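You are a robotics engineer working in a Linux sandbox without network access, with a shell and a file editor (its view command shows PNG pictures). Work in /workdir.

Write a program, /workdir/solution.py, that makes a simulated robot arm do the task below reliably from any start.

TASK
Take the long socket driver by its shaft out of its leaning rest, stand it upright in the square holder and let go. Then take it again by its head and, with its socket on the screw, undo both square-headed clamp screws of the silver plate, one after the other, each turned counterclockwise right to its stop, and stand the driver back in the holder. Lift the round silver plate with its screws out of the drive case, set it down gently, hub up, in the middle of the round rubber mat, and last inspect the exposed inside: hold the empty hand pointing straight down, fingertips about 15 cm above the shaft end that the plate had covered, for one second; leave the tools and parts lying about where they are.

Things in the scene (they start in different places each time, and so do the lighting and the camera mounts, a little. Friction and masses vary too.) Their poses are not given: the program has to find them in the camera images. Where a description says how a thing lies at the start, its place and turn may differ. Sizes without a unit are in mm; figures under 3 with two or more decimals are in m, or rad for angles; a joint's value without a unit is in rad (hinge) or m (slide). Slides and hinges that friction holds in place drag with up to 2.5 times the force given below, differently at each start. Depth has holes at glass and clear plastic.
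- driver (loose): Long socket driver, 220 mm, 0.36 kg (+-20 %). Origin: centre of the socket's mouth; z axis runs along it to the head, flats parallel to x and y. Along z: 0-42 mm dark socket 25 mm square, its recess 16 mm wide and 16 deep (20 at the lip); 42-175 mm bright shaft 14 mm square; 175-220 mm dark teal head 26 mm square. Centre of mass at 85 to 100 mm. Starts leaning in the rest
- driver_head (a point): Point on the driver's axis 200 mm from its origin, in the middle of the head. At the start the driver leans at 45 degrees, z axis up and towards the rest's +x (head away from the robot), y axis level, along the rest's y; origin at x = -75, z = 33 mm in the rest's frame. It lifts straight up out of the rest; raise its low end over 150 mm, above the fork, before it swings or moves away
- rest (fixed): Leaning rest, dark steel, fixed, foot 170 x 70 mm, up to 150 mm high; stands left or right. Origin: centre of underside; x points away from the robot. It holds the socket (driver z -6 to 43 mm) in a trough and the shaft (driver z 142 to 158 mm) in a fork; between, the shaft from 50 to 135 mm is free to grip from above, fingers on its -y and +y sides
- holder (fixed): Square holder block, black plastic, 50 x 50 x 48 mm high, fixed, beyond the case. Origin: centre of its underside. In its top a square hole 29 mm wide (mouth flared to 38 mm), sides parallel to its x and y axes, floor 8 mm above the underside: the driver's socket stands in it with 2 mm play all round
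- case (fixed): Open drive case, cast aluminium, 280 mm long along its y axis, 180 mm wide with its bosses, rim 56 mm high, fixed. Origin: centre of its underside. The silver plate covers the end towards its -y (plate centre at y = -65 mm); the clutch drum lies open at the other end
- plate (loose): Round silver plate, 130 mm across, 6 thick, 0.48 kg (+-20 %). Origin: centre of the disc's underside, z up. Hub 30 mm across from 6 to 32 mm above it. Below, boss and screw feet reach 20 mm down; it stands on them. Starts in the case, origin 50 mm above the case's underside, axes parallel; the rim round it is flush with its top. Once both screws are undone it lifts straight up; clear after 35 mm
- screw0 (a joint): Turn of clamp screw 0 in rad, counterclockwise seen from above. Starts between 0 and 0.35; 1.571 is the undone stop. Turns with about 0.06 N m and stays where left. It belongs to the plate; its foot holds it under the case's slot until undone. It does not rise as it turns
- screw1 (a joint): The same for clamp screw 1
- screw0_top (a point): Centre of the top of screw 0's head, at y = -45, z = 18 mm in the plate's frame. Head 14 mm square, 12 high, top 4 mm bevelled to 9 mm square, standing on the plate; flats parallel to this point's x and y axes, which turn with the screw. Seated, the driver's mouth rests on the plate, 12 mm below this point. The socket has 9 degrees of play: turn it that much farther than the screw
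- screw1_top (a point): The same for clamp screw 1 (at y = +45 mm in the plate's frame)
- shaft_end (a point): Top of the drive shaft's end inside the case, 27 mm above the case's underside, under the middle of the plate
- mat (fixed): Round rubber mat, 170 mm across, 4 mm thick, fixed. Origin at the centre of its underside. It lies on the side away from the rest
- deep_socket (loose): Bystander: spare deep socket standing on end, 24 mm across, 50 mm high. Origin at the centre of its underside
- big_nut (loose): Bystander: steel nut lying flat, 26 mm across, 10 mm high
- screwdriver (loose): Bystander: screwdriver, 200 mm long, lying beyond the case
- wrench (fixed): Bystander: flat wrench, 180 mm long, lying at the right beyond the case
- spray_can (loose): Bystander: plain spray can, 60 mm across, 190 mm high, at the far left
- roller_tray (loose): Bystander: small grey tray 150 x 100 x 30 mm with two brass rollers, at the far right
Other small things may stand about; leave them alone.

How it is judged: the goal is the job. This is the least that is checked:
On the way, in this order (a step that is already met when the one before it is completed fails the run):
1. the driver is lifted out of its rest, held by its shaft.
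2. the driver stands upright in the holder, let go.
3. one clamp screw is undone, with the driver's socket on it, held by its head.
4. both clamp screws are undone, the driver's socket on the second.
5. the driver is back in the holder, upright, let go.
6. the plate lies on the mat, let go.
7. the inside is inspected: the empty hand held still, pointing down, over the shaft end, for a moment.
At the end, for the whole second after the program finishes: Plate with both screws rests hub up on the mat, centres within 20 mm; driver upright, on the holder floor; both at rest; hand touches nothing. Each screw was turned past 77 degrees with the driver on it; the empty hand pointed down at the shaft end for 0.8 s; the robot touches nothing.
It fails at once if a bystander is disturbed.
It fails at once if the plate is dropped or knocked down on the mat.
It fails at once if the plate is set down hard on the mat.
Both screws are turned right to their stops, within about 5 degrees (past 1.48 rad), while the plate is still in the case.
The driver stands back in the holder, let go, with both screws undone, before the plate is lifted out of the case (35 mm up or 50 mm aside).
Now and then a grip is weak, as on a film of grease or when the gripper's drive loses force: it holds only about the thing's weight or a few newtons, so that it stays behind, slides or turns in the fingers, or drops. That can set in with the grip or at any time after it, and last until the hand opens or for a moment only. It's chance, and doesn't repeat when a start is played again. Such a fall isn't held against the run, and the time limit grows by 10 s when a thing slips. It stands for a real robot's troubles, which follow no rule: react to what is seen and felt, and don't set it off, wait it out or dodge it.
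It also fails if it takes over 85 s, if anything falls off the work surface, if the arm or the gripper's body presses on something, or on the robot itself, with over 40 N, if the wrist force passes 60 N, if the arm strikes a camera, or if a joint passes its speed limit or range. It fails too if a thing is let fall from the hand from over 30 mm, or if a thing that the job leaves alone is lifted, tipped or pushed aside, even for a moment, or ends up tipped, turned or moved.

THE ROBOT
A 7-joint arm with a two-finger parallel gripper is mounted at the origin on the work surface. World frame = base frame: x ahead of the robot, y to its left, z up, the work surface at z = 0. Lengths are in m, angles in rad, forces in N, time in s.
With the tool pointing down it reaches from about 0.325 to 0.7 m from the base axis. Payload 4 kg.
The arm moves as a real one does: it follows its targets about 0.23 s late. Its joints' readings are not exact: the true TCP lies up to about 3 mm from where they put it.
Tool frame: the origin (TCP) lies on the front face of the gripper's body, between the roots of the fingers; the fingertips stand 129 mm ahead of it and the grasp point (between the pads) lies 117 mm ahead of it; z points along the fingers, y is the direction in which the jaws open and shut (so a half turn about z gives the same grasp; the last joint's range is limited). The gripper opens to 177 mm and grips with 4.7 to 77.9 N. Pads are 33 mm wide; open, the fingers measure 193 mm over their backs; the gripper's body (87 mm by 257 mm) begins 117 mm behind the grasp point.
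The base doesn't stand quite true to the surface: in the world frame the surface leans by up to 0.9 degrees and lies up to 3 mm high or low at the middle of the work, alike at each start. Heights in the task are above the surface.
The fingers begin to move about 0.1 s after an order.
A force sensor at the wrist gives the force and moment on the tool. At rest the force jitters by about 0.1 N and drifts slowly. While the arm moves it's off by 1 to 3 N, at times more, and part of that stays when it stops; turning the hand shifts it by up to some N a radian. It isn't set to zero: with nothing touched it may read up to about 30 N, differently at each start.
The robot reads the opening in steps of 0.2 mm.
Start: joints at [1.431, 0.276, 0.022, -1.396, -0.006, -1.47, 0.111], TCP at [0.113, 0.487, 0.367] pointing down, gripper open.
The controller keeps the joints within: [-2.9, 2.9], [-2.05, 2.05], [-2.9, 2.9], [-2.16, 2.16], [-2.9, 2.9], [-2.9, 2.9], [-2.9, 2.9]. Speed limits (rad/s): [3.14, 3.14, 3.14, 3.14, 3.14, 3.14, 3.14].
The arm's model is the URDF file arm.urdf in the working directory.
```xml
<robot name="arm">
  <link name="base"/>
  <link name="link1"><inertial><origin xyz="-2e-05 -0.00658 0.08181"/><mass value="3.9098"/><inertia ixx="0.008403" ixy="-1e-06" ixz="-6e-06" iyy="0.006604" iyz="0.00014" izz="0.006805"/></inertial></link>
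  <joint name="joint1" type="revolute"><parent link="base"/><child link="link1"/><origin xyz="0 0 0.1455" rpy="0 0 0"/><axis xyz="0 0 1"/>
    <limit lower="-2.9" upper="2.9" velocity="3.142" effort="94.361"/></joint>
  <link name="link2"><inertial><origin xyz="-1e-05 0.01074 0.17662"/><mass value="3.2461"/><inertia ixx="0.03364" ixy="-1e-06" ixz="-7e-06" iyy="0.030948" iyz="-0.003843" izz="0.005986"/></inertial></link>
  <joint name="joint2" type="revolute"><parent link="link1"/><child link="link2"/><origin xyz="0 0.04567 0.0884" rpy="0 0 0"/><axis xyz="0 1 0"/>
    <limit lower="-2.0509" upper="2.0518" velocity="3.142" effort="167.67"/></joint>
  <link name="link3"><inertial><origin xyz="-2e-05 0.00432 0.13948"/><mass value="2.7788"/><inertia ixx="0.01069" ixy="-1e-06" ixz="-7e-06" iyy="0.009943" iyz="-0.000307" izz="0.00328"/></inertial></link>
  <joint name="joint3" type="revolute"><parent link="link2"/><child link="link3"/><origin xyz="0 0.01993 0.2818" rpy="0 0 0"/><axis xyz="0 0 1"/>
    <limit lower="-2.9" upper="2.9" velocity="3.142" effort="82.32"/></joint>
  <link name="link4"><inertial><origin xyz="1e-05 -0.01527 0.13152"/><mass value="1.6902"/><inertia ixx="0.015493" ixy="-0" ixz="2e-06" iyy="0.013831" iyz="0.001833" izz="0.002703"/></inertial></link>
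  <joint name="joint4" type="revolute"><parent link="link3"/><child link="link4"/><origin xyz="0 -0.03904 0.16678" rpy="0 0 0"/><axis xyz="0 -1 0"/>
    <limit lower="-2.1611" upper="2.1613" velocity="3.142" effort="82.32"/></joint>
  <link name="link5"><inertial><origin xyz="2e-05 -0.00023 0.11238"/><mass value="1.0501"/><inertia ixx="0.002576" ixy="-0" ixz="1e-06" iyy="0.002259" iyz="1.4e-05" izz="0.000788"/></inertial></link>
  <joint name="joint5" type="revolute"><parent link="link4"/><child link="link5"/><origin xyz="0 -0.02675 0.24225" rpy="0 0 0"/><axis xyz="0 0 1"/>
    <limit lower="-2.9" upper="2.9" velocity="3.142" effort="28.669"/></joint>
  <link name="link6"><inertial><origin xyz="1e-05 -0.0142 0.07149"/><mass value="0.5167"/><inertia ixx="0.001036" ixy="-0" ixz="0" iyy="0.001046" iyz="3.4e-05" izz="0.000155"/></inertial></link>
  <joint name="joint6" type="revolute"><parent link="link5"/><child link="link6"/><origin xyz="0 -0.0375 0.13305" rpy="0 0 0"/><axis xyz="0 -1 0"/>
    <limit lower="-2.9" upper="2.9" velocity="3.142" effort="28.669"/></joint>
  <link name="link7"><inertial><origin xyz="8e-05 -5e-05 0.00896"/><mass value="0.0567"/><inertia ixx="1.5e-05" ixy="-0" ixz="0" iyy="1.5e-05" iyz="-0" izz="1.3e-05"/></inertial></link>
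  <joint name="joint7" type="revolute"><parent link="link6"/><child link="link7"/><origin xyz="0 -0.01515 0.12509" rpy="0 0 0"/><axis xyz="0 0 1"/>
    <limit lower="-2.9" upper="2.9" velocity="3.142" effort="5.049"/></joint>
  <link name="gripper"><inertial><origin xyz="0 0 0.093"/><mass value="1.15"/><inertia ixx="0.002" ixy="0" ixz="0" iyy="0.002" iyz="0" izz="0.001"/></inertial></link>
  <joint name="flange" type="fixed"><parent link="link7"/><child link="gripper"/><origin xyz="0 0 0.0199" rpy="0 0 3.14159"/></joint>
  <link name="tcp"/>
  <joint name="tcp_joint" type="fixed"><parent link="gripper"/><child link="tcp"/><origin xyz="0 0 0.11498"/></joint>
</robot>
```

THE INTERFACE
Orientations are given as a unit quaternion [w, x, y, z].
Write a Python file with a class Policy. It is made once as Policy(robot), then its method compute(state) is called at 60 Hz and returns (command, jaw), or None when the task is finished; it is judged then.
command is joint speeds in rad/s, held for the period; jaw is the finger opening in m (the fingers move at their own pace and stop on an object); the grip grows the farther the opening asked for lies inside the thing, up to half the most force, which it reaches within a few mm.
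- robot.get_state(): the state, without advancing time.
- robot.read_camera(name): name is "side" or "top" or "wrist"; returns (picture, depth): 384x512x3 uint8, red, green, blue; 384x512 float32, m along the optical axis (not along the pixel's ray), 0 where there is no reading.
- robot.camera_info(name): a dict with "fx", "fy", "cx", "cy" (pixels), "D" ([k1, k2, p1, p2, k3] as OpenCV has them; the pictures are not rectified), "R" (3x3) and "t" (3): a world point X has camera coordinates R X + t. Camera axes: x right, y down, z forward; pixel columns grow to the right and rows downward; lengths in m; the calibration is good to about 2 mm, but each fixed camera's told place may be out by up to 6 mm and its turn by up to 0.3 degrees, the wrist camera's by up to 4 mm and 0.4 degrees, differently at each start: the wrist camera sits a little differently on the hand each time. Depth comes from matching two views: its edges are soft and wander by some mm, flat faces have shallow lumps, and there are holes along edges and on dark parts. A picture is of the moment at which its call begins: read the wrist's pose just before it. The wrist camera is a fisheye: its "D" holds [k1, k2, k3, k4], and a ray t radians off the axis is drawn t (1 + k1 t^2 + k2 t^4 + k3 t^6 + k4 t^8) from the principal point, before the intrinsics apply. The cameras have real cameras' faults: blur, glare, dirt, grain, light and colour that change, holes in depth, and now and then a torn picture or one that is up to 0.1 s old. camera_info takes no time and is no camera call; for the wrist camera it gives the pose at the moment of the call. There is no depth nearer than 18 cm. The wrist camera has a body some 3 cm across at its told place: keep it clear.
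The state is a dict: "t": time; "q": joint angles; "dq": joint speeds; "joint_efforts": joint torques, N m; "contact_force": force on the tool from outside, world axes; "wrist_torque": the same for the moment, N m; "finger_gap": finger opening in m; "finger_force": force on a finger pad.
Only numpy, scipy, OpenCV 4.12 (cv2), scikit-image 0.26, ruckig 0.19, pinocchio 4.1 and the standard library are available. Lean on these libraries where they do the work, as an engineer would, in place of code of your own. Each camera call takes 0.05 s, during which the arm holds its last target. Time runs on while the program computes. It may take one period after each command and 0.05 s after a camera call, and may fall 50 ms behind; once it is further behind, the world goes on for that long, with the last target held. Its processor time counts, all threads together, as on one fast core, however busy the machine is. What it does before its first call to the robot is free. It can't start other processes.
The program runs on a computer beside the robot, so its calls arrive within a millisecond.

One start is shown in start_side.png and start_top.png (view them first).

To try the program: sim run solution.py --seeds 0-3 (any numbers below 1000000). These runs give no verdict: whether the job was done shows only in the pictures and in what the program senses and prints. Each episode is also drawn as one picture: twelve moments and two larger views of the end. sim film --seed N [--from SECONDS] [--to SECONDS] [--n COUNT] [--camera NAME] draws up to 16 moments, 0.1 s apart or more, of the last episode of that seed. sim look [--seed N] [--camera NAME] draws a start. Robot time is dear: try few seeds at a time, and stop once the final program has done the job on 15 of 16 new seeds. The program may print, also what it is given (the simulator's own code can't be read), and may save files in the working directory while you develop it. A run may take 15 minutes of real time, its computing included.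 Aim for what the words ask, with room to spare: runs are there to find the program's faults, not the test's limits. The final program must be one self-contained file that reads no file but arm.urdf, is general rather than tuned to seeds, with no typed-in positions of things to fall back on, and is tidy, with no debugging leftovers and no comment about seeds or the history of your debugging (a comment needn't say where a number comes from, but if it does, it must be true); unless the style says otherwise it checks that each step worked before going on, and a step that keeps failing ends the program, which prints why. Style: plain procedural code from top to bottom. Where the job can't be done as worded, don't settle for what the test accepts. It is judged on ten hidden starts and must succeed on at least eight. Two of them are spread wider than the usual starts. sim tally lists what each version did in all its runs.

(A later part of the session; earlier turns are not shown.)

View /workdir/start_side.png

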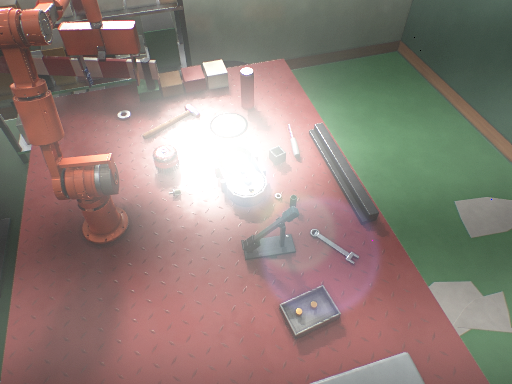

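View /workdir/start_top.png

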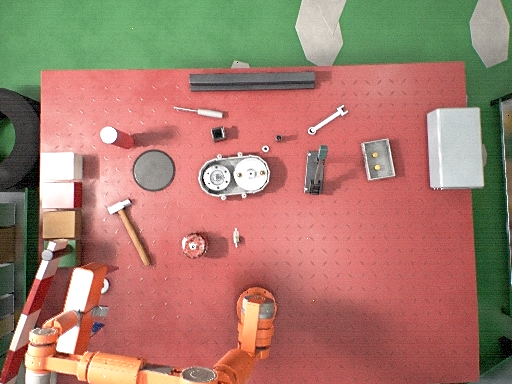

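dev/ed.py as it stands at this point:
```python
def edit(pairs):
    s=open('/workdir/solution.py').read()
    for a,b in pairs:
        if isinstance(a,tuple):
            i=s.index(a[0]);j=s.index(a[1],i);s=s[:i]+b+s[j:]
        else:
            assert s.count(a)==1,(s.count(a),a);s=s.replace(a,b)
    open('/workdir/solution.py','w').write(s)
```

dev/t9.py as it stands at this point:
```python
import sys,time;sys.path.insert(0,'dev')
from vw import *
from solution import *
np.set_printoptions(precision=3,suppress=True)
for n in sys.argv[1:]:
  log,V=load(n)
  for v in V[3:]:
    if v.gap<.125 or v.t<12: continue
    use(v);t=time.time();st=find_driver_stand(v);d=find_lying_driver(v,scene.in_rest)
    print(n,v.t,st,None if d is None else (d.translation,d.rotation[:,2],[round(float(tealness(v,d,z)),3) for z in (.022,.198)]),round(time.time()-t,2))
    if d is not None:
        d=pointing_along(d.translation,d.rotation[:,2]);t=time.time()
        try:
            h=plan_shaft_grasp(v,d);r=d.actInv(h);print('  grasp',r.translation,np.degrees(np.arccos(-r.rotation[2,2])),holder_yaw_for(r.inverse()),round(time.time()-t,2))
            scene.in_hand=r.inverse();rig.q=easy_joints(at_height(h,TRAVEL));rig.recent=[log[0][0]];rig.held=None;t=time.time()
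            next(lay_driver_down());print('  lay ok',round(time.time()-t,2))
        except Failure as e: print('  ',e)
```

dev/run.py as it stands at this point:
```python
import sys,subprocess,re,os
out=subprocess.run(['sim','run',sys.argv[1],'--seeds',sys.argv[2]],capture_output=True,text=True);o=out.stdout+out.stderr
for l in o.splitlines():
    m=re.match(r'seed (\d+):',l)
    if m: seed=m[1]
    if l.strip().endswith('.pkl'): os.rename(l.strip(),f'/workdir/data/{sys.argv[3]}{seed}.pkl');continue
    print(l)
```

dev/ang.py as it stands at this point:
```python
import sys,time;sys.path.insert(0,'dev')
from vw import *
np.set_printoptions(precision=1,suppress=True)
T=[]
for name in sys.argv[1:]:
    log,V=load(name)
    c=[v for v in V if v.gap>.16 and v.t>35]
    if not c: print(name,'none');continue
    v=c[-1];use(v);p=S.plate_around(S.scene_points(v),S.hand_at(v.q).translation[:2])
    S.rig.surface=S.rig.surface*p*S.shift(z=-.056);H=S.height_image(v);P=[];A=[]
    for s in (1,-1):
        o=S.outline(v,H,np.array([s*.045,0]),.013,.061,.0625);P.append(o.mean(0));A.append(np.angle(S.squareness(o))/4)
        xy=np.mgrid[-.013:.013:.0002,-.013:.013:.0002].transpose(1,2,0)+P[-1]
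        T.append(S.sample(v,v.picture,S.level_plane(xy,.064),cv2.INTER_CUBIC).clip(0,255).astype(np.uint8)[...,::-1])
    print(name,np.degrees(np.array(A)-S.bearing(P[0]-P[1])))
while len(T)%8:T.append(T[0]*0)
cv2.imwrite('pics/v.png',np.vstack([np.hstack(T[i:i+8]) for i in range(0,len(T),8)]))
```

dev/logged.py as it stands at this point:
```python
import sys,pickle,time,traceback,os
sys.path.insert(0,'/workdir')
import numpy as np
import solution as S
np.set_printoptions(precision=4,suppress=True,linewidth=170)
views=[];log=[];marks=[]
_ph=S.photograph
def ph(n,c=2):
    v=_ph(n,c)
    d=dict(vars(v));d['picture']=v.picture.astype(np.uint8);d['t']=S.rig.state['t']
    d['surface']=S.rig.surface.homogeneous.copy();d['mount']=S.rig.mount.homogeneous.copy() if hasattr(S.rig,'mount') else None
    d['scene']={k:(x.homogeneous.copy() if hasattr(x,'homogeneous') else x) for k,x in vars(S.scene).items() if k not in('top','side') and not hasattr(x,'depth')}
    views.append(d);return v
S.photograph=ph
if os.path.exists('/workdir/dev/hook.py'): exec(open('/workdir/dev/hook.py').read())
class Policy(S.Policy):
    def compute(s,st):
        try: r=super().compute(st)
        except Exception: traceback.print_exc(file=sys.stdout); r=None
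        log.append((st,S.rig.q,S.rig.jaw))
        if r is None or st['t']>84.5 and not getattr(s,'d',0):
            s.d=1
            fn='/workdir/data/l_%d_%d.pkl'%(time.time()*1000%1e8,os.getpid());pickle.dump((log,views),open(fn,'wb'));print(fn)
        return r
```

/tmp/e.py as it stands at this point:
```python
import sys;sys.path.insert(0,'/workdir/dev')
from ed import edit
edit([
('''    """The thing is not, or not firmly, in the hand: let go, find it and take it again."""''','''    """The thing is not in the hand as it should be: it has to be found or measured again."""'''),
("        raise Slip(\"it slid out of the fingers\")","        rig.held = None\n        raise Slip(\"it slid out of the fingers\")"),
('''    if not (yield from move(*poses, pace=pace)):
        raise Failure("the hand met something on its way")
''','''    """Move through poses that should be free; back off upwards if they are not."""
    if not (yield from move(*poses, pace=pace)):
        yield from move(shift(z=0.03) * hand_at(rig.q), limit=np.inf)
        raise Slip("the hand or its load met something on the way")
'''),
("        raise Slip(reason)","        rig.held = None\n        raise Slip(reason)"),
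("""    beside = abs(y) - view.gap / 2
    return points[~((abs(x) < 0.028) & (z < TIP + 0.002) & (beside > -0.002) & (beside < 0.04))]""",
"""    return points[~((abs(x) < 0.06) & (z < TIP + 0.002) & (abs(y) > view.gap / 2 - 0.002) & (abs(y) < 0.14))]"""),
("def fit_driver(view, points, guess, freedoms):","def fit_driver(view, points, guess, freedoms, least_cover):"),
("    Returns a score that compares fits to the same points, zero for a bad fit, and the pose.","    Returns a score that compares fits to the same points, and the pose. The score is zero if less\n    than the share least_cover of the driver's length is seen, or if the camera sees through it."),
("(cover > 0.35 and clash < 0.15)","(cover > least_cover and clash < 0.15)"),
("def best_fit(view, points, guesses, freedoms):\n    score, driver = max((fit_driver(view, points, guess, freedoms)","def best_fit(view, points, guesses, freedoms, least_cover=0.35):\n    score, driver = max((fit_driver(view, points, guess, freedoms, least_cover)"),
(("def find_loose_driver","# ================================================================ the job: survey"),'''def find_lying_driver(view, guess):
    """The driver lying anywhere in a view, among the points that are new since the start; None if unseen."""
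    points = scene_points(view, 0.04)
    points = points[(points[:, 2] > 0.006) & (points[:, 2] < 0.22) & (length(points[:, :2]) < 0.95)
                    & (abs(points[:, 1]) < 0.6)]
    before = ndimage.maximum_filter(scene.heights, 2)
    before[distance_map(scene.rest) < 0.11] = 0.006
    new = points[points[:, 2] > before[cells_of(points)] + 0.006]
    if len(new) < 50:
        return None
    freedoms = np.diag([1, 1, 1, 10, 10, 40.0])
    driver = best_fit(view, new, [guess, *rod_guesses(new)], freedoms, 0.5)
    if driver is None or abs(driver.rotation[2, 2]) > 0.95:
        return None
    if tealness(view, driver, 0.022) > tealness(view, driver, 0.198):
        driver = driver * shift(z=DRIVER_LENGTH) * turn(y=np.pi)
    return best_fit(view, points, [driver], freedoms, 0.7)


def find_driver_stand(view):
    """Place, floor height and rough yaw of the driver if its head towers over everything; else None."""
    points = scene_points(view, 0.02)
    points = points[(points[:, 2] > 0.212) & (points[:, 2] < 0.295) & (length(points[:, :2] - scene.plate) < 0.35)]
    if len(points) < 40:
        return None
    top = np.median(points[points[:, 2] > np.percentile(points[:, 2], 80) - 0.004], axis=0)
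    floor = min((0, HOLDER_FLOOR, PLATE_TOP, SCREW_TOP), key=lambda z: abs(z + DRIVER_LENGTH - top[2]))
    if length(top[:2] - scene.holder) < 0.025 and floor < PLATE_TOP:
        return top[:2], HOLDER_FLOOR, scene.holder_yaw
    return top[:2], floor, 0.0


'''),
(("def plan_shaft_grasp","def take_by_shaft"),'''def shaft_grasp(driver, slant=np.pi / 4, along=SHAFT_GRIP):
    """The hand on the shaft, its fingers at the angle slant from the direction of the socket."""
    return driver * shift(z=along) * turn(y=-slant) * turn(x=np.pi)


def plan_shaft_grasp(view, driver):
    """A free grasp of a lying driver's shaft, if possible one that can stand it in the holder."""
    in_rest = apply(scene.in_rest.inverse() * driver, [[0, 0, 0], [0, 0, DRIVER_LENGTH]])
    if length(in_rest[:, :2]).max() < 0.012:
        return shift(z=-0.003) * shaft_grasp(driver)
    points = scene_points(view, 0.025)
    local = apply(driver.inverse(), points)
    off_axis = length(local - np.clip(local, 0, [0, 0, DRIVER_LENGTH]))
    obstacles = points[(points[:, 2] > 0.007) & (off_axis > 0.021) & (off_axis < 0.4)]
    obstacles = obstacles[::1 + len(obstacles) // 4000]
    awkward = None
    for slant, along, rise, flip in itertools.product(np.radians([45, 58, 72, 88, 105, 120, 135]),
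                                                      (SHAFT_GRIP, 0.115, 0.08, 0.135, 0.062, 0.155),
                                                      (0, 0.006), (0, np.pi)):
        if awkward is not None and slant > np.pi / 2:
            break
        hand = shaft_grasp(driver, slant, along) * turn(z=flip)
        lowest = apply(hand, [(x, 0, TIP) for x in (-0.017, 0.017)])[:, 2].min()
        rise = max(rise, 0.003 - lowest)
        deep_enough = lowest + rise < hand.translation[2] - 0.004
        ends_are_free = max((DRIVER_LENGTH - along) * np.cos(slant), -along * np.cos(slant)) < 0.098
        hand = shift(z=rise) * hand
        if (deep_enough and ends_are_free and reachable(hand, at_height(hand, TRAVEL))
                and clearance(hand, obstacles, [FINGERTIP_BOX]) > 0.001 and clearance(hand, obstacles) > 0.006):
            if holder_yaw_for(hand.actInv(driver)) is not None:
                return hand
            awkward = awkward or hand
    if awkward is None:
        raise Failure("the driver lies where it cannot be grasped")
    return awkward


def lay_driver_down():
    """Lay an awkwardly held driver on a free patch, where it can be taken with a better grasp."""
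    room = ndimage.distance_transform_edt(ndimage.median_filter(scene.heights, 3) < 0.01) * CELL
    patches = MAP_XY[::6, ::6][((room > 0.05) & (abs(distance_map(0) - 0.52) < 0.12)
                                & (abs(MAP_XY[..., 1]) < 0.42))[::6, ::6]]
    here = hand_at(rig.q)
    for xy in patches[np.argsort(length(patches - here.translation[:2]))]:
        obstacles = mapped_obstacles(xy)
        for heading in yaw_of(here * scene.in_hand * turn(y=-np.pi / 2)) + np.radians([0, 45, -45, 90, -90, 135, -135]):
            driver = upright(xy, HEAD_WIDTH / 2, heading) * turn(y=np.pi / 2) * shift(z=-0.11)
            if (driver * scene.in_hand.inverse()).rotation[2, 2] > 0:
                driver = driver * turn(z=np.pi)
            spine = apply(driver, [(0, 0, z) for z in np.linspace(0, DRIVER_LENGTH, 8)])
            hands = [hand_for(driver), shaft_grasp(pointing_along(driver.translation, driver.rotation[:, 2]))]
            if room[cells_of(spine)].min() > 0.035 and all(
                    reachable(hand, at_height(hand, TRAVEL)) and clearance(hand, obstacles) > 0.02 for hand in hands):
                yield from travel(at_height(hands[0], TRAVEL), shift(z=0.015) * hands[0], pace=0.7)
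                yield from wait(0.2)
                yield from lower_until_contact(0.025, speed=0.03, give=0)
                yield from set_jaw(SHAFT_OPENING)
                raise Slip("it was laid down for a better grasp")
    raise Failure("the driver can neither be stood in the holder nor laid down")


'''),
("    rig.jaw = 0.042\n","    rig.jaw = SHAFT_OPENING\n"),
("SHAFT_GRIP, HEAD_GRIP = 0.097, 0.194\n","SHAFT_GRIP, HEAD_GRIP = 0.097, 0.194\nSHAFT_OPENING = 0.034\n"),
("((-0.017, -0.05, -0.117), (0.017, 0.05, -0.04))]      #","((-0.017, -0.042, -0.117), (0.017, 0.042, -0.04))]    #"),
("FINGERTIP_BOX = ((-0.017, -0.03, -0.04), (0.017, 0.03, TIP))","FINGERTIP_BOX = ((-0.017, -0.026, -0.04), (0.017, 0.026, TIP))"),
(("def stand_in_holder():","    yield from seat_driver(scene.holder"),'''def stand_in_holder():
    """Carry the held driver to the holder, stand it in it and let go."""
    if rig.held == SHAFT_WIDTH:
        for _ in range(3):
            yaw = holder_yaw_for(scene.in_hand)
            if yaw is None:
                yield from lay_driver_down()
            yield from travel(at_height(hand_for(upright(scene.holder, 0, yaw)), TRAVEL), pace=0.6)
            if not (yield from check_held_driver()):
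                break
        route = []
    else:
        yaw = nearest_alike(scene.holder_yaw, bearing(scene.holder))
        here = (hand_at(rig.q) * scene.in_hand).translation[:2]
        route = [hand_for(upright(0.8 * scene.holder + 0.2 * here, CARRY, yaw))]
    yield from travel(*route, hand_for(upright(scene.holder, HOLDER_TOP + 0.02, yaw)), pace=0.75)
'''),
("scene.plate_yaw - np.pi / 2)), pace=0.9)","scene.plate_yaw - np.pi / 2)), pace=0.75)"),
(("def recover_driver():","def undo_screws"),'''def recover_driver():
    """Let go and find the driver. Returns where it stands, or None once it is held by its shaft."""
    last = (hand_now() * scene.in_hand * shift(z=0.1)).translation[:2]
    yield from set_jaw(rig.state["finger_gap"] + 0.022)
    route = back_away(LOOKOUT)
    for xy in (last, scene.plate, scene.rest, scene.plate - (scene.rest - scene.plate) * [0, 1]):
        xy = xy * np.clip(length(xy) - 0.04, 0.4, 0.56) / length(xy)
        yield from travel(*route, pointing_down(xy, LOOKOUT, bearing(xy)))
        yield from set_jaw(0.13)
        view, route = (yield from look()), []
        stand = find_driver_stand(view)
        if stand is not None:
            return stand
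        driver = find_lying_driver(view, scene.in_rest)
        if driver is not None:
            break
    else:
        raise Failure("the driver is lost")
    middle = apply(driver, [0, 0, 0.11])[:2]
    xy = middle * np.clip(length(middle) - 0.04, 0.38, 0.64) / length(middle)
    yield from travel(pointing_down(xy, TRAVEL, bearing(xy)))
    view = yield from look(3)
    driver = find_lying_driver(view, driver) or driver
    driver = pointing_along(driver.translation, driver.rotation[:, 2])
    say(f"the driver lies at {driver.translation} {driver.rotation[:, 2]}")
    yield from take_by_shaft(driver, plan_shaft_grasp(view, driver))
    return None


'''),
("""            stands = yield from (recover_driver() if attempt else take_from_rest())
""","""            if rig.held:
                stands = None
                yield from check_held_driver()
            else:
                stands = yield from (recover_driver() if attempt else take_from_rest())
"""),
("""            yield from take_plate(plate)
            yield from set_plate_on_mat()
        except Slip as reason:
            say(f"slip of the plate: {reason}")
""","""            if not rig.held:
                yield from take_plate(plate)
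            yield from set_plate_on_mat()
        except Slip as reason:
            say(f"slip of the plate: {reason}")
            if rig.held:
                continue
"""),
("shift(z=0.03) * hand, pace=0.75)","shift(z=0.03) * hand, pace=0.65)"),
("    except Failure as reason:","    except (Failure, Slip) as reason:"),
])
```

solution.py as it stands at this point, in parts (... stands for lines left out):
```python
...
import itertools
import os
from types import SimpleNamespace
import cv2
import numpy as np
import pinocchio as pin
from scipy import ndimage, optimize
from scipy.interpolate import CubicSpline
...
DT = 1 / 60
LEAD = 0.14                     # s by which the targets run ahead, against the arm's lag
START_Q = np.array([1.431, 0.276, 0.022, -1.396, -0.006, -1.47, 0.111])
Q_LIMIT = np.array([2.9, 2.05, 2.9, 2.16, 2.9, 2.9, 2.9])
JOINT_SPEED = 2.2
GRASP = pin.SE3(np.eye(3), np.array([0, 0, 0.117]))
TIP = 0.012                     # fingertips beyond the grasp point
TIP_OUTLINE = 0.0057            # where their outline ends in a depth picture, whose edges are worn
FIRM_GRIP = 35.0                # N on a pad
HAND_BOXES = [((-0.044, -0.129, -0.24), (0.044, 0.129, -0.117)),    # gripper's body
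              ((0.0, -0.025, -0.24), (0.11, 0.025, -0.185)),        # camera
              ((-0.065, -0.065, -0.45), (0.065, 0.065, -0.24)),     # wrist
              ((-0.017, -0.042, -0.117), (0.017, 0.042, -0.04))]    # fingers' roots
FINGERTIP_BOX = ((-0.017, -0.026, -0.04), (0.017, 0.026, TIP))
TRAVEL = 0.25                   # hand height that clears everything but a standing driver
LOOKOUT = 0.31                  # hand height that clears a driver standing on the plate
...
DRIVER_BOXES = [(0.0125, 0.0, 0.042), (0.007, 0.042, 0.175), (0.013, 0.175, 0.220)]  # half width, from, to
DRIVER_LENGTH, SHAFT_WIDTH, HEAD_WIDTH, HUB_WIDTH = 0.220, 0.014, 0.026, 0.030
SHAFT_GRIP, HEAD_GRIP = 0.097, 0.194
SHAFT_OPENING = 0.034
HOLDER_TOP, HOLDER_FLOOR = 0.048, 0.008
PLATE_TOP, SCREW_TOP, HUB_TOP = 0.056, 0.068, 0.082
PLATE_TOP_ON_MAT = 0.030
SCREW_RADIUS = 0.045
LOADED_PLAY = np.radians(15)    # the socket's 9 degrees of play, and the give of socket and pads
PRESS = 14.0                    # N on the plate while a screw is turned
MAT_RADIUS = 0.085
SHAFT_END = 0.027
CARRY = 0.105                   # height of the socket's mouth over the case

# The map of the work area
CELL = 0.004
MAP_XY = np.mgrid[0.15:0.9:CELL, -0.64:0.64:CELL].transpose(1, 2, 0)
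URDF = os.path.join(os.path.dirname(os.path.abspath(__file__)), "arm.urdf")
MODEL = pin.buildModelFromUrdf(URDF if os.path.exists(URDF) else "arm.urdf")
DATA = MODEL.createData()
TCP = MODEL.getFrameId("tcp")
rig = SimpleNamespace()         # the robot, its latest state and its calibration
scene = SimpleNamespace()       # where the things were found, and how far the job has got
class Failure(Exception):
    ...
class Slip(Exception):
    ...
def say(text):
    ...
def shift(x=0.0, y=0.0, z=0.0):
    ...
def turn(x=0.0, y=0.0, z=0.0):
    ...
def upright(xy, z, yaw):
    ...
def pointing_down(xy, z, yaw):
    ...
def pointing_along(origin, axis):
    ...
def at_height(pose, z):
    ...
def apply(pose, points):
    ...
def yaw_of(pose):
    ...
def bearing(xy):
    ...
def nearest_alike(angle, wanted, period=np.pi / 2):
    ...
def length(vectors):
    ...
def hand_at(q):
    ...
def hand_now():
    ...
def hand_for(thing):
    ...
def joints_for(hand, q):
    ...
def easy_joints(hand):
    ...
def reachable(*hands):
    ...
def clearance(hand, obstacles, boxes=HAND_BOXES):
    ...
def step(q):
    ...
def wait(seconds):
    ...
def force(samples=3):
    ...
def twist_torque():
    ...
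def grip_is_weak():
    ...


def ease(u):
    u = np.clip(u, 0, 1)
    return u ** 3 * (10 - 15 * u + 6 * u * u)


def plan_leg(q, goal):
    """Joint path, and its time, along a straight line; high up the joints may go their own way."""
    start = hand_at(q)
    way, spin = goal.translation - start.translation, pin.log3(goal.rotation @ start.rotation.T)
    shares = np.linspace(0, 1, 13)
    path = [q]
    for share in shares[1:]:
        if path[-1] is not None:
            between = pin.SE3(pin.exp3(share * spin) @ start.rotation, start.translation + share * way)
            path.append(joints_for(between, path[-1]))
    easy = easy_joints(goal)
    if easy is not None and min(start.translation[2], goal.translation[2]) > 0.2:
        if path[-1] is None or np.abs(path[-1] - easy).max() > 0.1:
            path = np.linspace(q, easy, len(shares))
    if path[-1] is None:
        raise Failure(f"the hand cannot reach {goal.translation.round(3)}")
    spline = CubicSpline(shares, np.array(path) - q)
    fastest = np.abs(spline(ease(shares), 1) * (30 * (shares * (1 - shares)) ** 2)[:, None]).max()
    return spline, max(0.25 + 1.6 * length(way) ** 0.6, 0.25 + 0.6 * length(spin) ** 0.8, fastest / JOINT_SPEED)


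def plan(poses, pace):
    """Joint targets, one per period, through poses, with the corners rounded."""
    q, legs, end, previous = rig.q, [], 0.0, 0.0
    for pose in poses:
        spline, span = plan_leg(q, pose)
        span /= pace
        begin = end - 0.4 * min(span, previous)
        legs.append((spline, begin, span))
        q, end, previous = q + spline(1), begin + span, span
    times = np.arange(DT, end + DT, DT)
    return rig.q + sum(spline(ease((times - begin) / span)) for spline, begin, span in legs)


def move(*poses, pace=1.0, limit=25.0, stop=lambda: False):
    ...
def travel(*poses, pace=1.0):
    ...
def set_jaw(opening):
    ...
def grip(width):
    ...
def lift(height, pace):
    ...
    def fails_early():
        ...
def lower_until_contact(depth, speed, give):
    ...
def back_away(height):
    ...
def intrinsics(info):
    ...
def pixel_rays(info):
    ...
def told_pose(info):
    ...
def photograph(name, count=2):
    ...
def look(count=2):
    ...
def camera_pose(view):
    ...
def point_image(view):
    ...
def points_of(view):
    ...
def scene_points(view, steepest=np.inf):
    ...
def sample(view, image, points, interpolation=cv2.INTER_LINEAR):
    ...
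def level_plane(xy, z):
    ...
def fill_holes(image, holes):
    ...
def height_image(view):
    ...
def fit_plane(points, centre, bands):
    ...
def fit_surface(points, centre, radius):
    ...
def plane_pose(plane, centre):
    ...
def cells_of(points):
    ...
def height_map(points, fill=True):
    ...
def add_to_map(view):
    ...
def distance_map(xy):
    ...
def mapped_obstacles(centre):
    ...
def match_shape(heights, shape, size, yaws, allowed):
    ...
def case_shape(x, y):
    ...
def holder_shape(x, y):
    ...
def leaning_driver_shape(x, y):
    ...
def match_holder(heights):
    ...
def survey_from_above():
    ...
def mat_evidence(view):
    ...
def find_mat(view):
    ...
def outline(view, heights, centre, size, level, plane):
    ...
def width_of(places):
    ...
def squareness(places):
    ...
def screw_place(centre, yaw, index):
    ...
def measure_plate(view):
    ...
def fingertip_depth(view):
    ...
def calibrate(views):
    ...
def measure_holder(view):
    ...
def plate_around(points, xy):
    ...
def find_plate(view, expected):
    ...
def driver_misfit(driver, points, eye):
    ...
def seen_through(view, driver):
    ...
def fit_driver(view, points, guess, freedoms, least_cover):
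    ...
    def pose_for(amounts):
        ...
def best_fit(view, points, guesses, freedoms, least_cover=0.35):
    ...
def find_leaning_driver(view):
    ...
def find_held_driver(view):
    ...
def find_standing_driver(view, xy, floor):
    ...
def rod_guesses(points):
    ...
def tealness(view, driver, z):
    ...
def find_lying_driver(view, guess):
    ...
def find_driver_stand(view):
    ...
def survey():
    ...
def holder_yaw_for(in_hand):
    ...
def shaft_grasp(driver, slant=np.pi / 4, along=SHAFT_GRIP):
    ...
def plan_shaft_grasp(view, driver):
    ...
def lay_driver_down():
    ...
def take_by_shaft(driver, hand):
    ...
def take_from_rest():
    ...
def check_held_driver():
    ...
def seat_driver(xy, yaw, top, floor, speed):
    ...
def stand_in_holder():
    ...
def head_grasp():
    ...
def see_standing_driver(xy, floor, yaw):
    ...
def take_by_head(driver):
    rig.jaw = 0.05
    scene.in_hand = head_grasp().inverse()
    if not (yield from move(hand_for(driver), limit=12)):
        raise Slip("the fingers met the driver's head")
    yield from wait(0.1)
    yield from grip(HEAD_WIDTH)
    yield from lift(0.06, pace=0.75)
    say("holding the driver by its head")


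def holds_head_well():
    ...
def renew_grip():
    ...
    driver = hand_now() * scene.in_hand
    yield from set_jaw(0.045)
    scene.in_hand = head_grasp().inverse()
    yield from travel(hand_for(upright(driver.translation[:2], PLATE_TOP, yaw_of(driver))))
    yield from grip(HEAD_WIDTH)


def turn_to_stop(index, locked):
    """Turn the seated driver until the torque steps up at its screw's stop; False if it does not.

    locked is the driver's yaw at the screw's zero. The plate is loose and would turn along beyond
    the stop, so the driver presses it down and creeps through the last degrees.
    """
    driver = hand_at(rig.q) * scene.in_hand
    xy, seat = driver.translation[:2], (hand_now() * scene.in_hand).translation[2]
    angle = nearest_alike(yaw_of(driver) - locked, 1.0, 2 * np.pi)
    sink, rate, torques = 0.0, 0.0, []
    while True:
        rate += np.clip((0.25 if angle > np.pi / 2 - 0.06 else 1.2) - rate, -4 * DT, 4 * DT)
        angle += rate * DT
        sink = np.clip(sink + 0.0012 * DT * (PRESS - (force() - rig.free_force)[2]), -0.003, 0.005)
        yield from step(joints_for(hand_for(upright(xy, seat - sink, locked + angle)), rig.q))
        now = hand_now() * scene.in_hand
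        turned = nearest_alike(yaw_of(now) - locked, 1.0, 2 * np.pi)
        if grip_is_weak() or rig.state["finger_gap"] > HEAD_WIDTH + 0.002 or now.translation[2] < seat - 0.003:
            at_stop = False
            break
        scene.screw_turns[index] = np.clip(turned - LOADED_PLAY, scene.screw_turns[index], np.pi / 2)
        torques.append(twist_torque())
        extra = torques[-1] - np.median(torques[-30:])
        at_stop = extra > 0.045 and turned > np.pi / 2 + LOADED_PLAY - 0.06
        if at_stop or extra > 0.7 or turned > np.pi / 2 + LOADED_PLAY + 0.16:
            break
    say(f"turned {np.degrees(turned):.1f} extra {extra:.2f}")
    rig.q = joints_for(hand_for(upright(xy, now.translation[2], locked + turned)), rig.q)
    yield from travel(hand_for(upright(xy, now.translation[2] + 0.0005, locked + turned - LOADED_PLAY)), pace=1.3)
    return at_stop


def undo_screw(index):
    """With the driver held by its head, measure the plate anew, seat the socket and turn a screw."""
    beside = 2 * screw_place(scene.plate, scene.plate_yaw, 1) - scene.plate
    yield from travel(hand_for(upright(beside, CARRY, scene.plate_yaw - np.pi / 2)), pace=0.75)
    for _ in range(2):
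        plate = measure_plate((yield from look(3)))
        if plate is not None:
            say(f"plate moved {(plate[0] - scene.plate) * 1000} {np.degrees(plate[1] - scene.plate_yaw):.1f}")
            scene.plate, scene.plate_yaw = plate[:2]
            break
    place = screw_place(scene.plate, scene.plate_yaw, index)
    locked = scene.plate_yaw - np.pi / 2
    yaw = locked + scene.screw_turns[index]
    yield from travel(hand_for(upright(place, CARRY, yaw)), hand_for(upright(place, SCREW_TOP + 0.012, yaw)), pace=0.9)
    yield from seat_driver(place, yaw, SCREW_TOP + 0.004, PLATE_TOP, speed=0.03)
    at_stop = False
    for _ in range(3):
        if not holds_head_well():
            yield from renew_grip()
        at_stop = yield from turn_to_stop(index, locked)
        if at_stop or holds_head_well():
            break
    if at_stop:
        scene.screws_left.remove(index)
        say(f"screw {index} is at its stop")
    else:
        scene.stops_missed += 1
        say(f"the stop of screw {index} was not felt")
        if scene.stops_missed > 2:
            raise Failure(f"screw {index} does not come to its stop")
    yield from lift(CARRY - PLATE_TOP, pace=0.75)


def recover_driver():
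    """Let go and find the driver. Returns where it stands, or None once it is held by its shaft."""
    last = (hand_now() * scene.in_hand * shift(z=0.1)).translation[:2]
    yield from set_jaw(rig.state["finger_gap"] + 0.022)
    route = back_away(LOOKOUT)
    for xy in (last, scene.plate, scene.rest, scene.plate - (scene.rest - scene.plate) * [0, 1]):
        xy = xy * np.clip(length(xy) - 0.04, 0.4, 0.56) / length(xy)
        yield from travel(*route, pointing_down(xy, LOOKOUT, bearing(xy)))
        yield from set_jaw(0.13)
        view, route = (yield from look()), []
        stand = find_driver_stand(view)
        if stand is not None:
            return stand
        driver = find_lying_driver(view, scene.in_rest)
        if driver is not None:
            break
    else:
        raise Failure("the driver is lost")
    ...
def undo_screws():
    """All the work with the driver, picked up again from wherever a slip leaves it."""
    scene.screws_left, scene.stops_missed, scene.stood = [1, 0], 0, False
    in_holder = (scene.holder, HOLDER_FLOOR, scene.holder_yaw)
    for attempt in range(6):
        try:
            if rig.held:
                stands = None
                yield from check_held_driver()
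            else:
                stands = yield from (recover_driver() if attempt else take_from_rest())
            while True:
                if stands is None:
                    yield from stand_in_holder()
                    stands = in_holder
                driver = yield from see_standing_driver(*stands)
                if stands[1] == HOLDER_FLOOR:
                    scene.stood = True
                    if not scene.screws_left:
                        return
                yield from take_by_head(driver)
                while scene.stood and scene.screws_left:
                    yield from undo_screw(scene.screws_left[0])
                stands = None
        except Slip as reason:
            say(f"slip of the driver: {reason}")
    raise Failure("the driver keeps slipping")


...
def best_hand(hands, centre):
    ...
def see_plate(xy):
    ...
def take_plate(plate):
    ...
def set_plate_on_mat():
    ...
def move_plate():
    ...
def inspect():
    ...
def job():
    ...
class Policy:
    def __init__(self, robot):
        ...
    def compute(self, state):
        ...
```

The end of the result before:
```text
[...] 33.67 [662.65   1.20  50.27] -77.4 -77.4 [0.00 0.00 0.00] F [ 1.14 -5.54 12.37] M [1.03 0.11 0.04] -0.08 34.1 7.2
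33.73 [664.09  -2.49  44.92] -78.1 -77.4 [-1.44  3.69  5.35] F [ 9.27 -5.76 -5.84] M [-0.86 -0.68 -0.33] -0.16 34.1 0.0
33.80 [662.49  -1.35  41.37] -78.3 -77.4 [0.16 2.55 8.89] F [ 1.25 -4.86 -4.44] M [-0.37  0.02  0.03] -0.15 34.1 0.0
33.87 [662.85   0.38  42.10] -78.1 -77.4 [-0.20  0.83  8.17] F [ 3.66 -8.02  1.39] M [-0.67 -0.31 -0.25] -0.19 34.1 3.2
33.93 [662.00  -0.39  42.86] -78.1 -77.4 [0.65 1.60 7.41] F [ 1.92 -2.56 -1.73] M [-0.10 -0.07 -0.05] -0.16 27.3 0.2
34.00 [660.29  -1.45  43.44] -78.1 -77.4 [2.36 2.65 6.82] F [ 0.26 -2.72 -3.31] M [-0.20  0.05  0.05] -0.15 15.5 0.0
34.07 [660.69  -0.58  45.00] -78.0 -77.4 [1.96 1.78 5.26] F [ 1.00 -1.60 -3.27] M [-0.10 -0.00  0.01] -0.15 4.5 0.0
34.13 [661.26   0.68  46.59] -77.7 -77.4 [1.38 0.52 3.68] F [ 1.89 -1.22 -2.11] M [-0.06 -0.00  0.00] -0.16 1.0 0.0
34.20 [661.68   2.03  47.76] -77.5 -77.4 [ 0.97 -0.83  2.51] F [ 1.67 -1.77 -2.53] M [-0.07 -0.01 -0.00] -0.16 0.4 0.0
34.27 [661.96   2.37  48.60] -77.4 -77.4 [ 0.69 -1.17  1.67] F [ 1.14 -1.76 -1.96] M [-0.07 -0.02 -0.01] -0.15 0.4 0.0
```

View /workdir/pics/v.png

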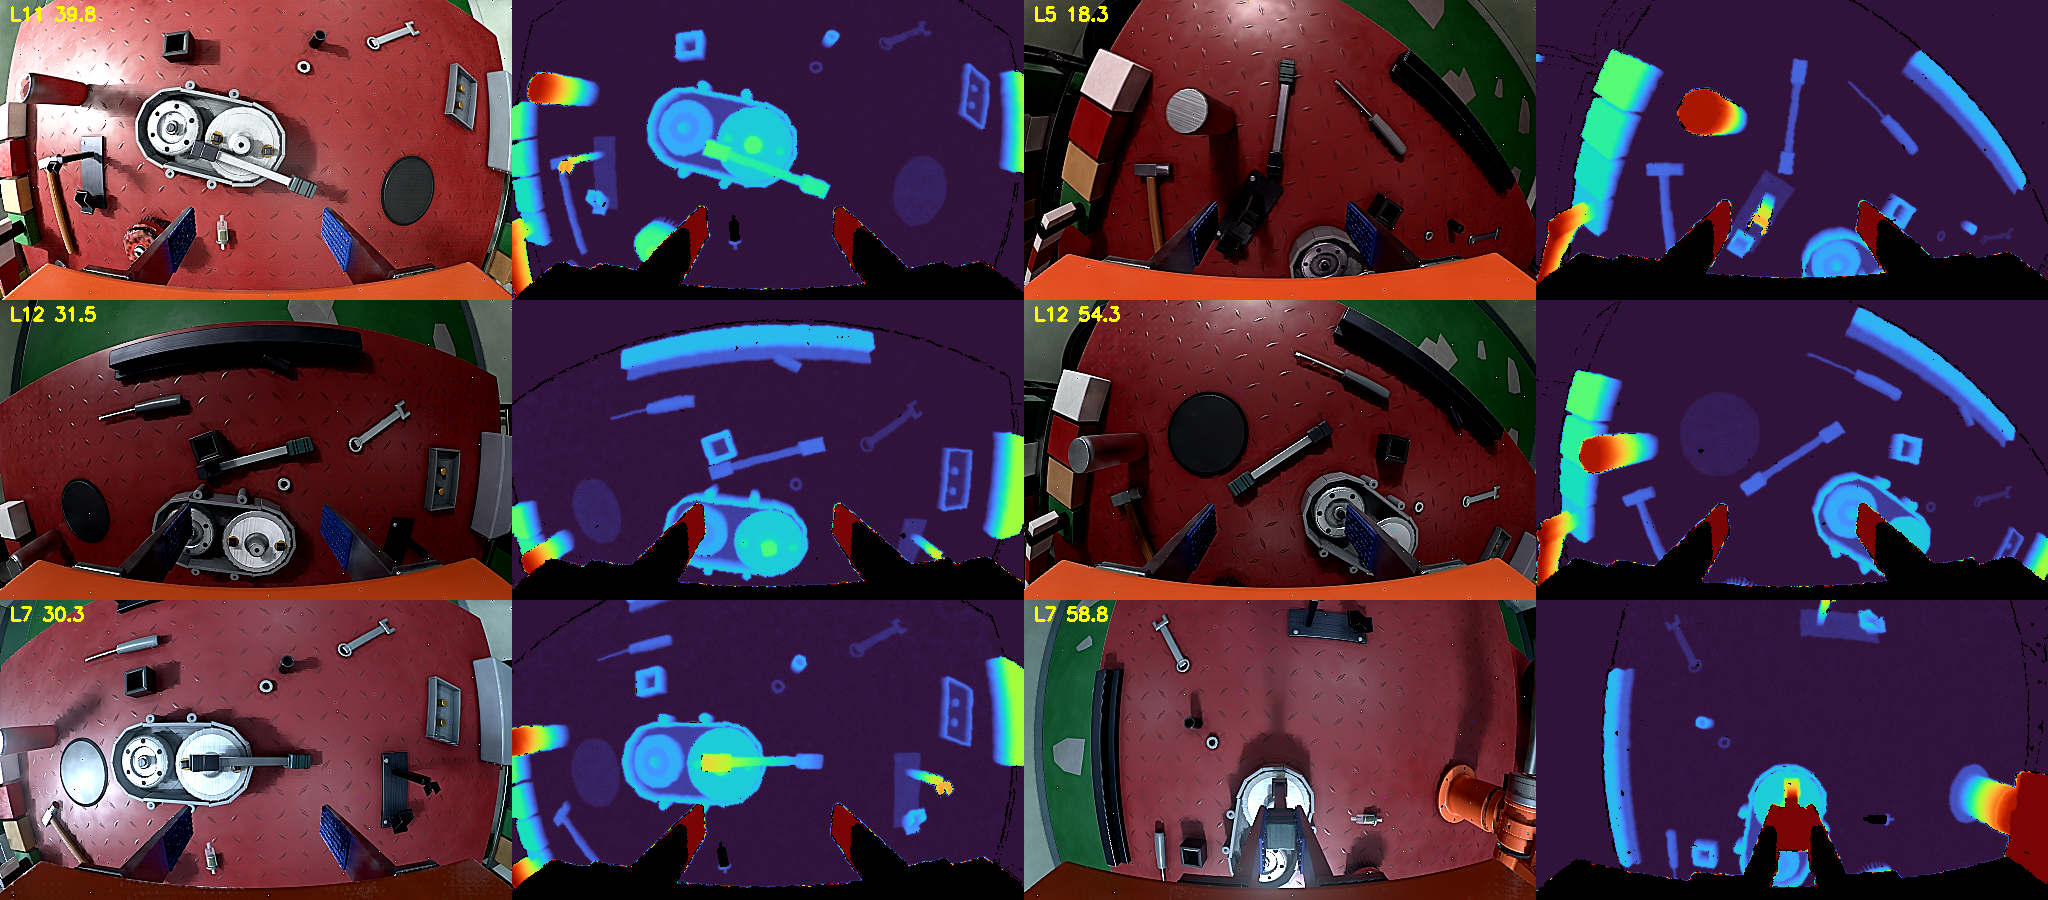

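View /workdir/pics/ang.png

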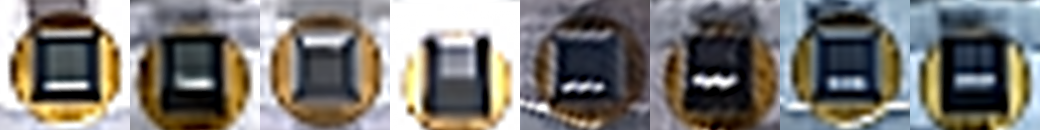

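```bash
cd /workdir; cat > /tmp/e.py <<'E'
import sys;sys.path.insert(0,'/workdir/dev')
from ed import edit
edit([
("def plan_leg(q, goal):","def plan_leg(q, goal, pace):"),
("    return spline, max(0.25 + 1.6 * length(way) ** 0.6, 0.25 + 0.6 * length(spin) ** 0.8, fastest / JOINT_SPEED)",
"    return spline, max((0.25 + 1.6 * length(way) ** 0.6) / pace, (0.25 + 0.6 * length(spin) ** 0.8) / max(pace, 0.85),\n                       fastest / JOINT_SPEED)"),
("plan_leg(q, pose)\n        span /= pace\n","plan_leg(q, pose, pace)\n"),
("PRESS = 14.0 ","PRESS = 19.0 "),
("(0, 0.006), (0, np.pi)):","(0, 0.006, 0.012), (0, np.pi)):"),
("""        ends_are_free = max((DRIVER_LENGTH - along) * np.cos(slant), -along * np.cos(slant)) < 0.098
        hand = shift(z=rise) * hand
""","""        hand = shift(z=rise) * hand
        x, _, z = apply(hand.actInv(driver), thick_ends).T
        ends_are_free = np.all((abs(x) > 0.02) | (z > TIP + 0.003)) and z.min() > -0.108
"""),
("    awkward = None\n","""    thick_ends = [(side * half, 0, z) for half, start, end in DRIVER_BOXES[::2] for side in (-1, 1)
                  for z in (start, (start + end) / 2, end)]
    awkward = None
"""),
("(SHAFT_GRIP, 0.115, 0.08, 0.135, 0.062, 0.155)","(SHAFT_GRIP, 0.115, 0.08, 0.132, 0.064, 0.152)"),
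("SHAFT_OPENING = 0.034","SHAFT_OPENING = 0.036"),
(("def turn_to_stop(","def recover_driver"),'''def turn_to_stop(index, locked):
    """Turn the seated driver up to its screw's stop. Returns the driver's turn, and if the stop was felt.

    locked is the driver's yaw at the screw's zero. The plate is loose and turns along beyond the stop,
    which shows as a small step in the torque; so the driver presses it down and creeps at the end.
    """
    driver = hand_at(rig.q) * scene.in_hand
    xy, seat = driver.translation[:2], (hand_now() * scene.in_hand).translation[2]
    angle = nearest_alike(yaw_of(driver) - locked, 1.0, 2 * np.pi)
    sink, rate, torques, felt = 0.0, 0.0, [], False
    while True:
        rate += np.clip((0.27 if angle > np.pi / 2 - 0.1 else 1.4) - rate, -5 * DT, 5 * DT)
        angle += rate * DT
        sink = np.clip(sink + 0.0012 * DT * (PRESS - (force() - rig.free_force)[2]), -0.003, 0.006)
        yield from step(joints_for(hand_for(upright(xy, seat - sink, locked + angle)), rig.q))
        now = hand_now() * scene.in_hand
        turned = nearest_alike(yaw_of(now) - locked, 1.0, 2 * np.pi)
        if grip_is_weak() or rig.state["finger_gap"] > HEAD_WIDTH + 0.002 or now.translation[2] < seat - 0.004:
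            felt = False
            break
        scene.screw_turns[index] = np.clip(turned - LOADED_PLAY, scene.screw_turns[index], np.pi / 2)
        torques.append(twist_torque())
        extra = torques[-1] - np.median(torques[-30:])
        beyond = turned - LOADED_PLAY - np.pi / 2
        felt = felt or (extra > 0.045 and beyond > -0.05)
        if (felt and beyond > 0.01) or beyond > 0.1 or extra > 0.7:
            break
    say(f"turned {np.degrees(turned):.1f} extra {extra:.2f} felt {felt}")
    rig.q = joints_for(hand_for(upright(xy, now.translation[2], locked + turned)), rig.q)
    yield from travel(hand_for(upright(xy, now.translation[2] + 0.0005, locked + turned - LOADED_PLAY)), pace=1.3)
    return turned, felt


def measure_plate_again():
    """With the driver held by its head, look past it at the plate, which may have moved in the case."""
    beside = 2 * screw_place(scene.plate, scene.plate_yaw, 1) - scene.plate
    yield from travel(hand_for(upright(beside, CARRY, scene.plate_yaw - np.pi / 2)), pace=0.75)
    for _ in range(3):
        plate = measure_plate((yield from look(3)))
        if plate is not None:
            say(f"plate moved {(plate[0] - scene.plate) * 1000} {np.degrees(plate[1] - scene.plate_yaw):.1f}")
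            scene.plate, scene.plate_yaw, scene.plate_known = *plate[:2], True
            return
    raise Failure("the plate and its screws are no longer seen")


def undo_screw(index):
    """With the driver held by its head, seat its socket on a screw, turn that to its stop and lift off."""
    for _ in range(3):
        if not scene.plate_known:
            yield from measure_plate_again()
        place = screw_place(scene.plate, scene.plate_yaw, index)
        locked = scene.plate_yaw - np.pi / 2
        yaw = locked + scene.screw_turns[index]
        yield from travel(hand_for(upright(place, CARRY, yaw)), hand_for(upright(place, SCREW_TOP + 0.012, yaw)), pace=0.7)
        yield from seat_driver(place, yaw, SCREW_TOP + 0.004, PLATE_TOP, speed=0.03)
        for _ in range(3):
            if not holds_head_well():
                yield from renew_grip()
            turned, felt = yield from turn_to_stop(index, locked)
            if felt or holds_head_well():
                break
        if felt:
            scene.screws_left.remove(index)
        yield from lift(CARRY - PLATE_TOP, pace=0.75)
        if not felt:
            yield from measure_plate_again()
            reached = locked + turned - LOADED_PLAY - (scene.plate_yaw - np.pi / 2)
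            scene.screw_turns[index] = min(reached, np.pi / 2)
            if reached < np.pi / 2 - 0.03:
                continue
            scene.screws_left.remove(index)
        say(f"screw {index} is at its stop")
        return
    raise Failure(f"screw {index} does not come to its stop")


'''),
("scene.screws_left, scene.stops_missed, scene.stood = [1, 0], 0, False","scene.screws_left, scene.stood, scene.plate_known = [1, 0], False, True"),
('''            say(f"slip of the driver: {reason}")
''','''            say(f"slip of the driver: {reason}")
            scene.plate_known = False
'''),
("    yield from lift(0.06, pace=0.75)","    yield from lift(0.062, pace=0.75)"),
])
E
python /tmp/e.py; python dev/t9.py L11 L12 | tail -20; echo '{"closeup":1,"drops":[]}' > dev/inject.json; python dev/run.py dev/logged.py 13-20 L | grep -v "plate in hand\|at its stop\|measured\|set the plate"; python dev/ang.py L{13..20}
```

```text
L11 39.7583 None (array([0.446, 0.116, 0.07 ]), array([-0.336, -0.94 , -0.051]), [0.018, 0.044]) 0.2
   the driver lies where it cannot be grasped
L12 30.2833 None (array([0.646, 0.078, 0.012]), array([ 0.203, -0.979,  0.005]), [0.032, 0.144]) 0.2
  grasp [-0.01  0.    0.08] 58.00000000000001 -1.3164738995692482 0.04
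  lay ok 0.1
L12 31.475 None (array([0.645, 0.078, 0.012]), array([ 0.207, -0.978,  0.005]), [0.017, 0.138]) 0.18
  grasp [-0.009 -0.     0.08 ] 58.00000000000001 -1.3164738995692482 0.05
  lay ok 0.11
L12 37.3833 None (array([0.645, 0.079, 0.012]), array([ 0.202, -0.979,  0.004]), [0.025, 0.14]) 0.22
  grasp [-0.01  0.    0.08] 58.00000000000001 -1.3164738995692482 0.05
  lay ok 0.12
L12 38.4917 None (array([0.645, 0.079, 0.012]), array([ 0.207, -0.978,  0.005]), [0.016, 0.15]) 0.18
  grasp [-0.003  0.     0.097] 88.0 None 0.21
  lay ok 0.17
L12 53.275 None (array([0.672, 0.19 , 0.011]), array([-0.839,  0.545,  0.005]), [0.044, 0.131]) 0.23
  grasp [-0.012 -0.     0.097] 45.00000000000001 -1.3164738995692482 0.03
  lay ok 0.02
L12 54.2833 None (array([0.672, 0.19 , 0.011]), array([-0.837,  0.547,  0.007]), [0.033, 0.123]) 0.2
  grasp [-0.012 -0.     0.132] 44.999999999999964 -1.3164738995692482 0.07
  lay ok 0.02
seed 13: ran (58.52 s, 0.35 s of it while the program computed)
  peaks (forces smoothed over 0.04 s; joint_speed as a share of its limit): {'wrist_N': 18.44, 'joint_speed': 0.74}
  printed:
     12.3 s  holding the driver by its shaft
     18.1 s  stood the driver in the holder
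     22.9 s  holding the driver by its head
     28.6 s  turned 106.3 extra 0.05 felt True
     34.7 s  turned 105.8 extra 0.05 felt True
     40.1 s  stood the driver in the holder
     46.4 s  holding the plate
     50.4 s  mat: met True at 1.5
     52.0 s  plate at [ 0.4793 -0.3778  0.0318] mat [ 0.48   -0.3789]
     55.0 s  inspected the inside of the case
seed 14: ran (59.69 s, 0.31 s of it while the program computed)
  peaks (forces smoothed over 0.04 s; joint_speed as a share of its limit): {'wrist_N': 17.59, 'joint_speed': 0.72}
  printed:
     12.3 s  holding the driver by its shaft
     18.4 s  stood the driver in the holder
     22.9 s  holding the driver by its head
     28.5 s  turned 106.8 extra 0.05 felt True
     35.1 s  turned 106.8 extra 0.05 felt True
     40.5 s  stood the driver in the holder
     46.7 s  holding the plate
     51.2 s  mat: met True at -1.4
     52.9 s  plate at [0.5991 0.3684 0.0288] mat [0.6007 0.3676]
     56.1 s  inspected the inside of the case
seed 15: ran (62.32 s, 1.08 s of it while the program computed)
  peaks (forces smoothed over 0.04 s; joint_speed as a share of its limit): {'wrist_N': 18.08, 'joint_speed': 0.74}
  printed:
     12.4 s  holding the driver by its shaft
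     18.1 s  stood the driver in the holder
     22.7 s  holding the driver by its head
     24.6 s  the driver has shifted in the fingers, its mouth by 5 mm
     27.5 s  turned 46.1 extra 0.08 felt False
     27.8 s  taking a fresh grip
     28.4 s  the driver has shifted in the fingers, its mouth by 6 mm
     31.6 s  turned 106.0 extra 0.05 felt True
     38.0 s  turned 105.7 extra 0.05 felt True
     43.4 s  stood the driver in the holder
     49.7 s  holding the plate
     53.9 s  mat: met True at -0.5
     55.5 s  plate at [0.5644 0.1885 0.0291] mat [0.5655 0.1885]
     58.7 s  inspected the inside of the case
seed 16: ran (59.18 s, 0.44 s of it while the program computed)
  peaks (forces smoothed over 0.04 s; joint_speed as a share of its limit): {'wrist_N': 18.81, 'joint_speed': 0.73}
  printed:
     12.0 s  holding the driver by its shaft
     18.5 s  stood the driver in the holder
     23.0 s  holding the driver by its head
     28.3 s  turned 105.6 extra 0.06 felt True
     34.5 s  turned 105.7 extra 0.07 felt True
     40.0 s  stood the driver in the holder
     46.3 s  holding the plate
     50.7 s  mat: met True at -1.3
     52.4 s  plate at [0.6008 0.3341 0.0295] mat [0.6015 0.3339]
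     55.5 s  inspected the inside of the case
seed 17: ran (12.53 s, 0.33 s of it while the program computed)
  peaks (forces smoothed over 0.04 s; joint_speed as a share of its limit): {'wrist_N': 17.1, 'joint_speed': 0.71}
  printed:
     11.2 s  slip of the driver: the fingers did not close on it
    Traceback (most recent call last):
      File "/workdir/dev/logged.py", line 18, in compute
        try: r=super().compute(st)
               ~~~~~~~~~~~~~~~^^^^
      File "<string>", line 14, in compute
      File "/workdir/solution.py", line 1347, in compute
        q = next(self.steps, None)
      File "/workdir/solution.py", line 1329, in job
        yield from undo_screws()
      File "/workdir/solution.py", line 1201, in undo_screws
        stands = yield from (recover_driver() if attempt else take_from_rest())
                 ^^^^^^^^^^^^^^^^^^^^^^^^^^^^^^^^^^^^^^^^^^^^^^^^^^^^^^^^^^^^^^
      File "/workdir/solution.py", line 1164, in recover_driver
        last = (hand_now() * scene.in_hand * shift(z=0.1)).translation[:2]
                             ^^^^^^^^^^^^^
    AttributeError: 'types.SimpleNamespace' object has no attribute 'in_hand'
seed 18: ran (59.65 s, 0.33 s of it while the program computed)
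  peaks (forces smoothed over 0.04 s; joint_speed as a share of its limit): {'wrist_N': 19.1, 'joint_speed': 0.72}
  printed:
     12.2 s  holding the driver by its shaft
     19.0 s  stood the driver in the holder
     23.5 s  holding the driver by its head
     29.1 s  turned 107.4 extra 0.05 felt True
     35.5 s  turned 106.1 extra 0.05 felt True
     40.9 s  stood the driver in the holder
     47.1 s  holding the plate
     51.2 s  mat: met True at 1.9
     52.8 s  plate at [ 0.3706 -0.3507  0.0314] mat [ 0.3707 -0.3513]
     56.0 s  inspected the inside of the case
seed 19: ran (60.16 s, 0.29 s of it while the program computed)
  peaks (forces smoothed over 0.04 s; joint_speed as a share of its limit): {'wrist_N': 18.05, 'joint_speed': 0.72}
  printed:
     12.6 s  holding the driver by its shaft
     19.1 s  stood the driver in the holder
     23.7 s  holding the driver by its head
     29.0 s  turned 105.8 extra 0.06 felt True
     35.4 s  turned 105.8 extra 0.05 felt True
     40.9 s  stood the driver in the holder
     47.1 s  holding the plate
     51.6 s  mat: met True at -1.5
     53.2 s  plate at [0.5546 0.2829 0.0285] mat [0.556 0.282]
     56.5 s  inspected the inside of the case
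seed 20: ran (62.03 s, 1.16 s of it while the program computed)
  peaks (forces smoothed over 0.04 s; joint_speed as a share of its limit): {'wrist_N': 21.04, 'joint_speed': 0.73}
  printed:
     11.6 s  holding the driver by its shaft
     14.2 s  the driver has shifted in the fingers, its mouth by 6 mm
     18.8 s  stood the driver in the holder
     23.4 s  holding the driver by its head
     25.4 s  the driver has shifted in the fingers, its mouth by 4 mm
     28.0 s  turned 14.4 extra 0.01 felt False
     28.4 s  taking a fresh grip
     28.9 s  the driver has shifted in the fingers, its mouth by 6 mm
     32.6 s  turned 106.1 extra 0.05 felt True
     38.7 s  turned 105.8 extra 0.09 felt True
     44.0 s  stood the driver in the holder
     50.4 s  holding the plate
     54.2 s  mat: met True at -0.7
     55.9 s  plate at [ 0.4019 -0.2094  0.0289] mat [ 0.4023 -0.2108]
     58.7 s  inspected the inside of the case
seed 13 drawn, picture: /workdir/pics/film_48_13.png
seed 14 drawn, picture: /workdir/pics/film_48_14.png
seed 15 drawn, picture: /workdir/pics/film_48_15.png
seed 16 drawn, picture: /workdir/pics/film_48_16.png
seed 17 drawn, picture: /workdir/pics/film_48_17.png
seed 18 drawn, picture: /workdir/pics/film_48_18.png
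seed 19 drawn, picture: /workdir/pics/film_48_19.png
seed 20 drawn, picture: /workdir/pics/film_48_20.png
8 run
L13 [-0.5 -2.3]
L14 [-0.3  3. ]
L15 [-0.3 -3.1]
L16 [ 1.2 -2.1]
L17 none
L18 [4.2 2.9]
L19 [1.7 3.3]
L20 [0.9 0. ]
```

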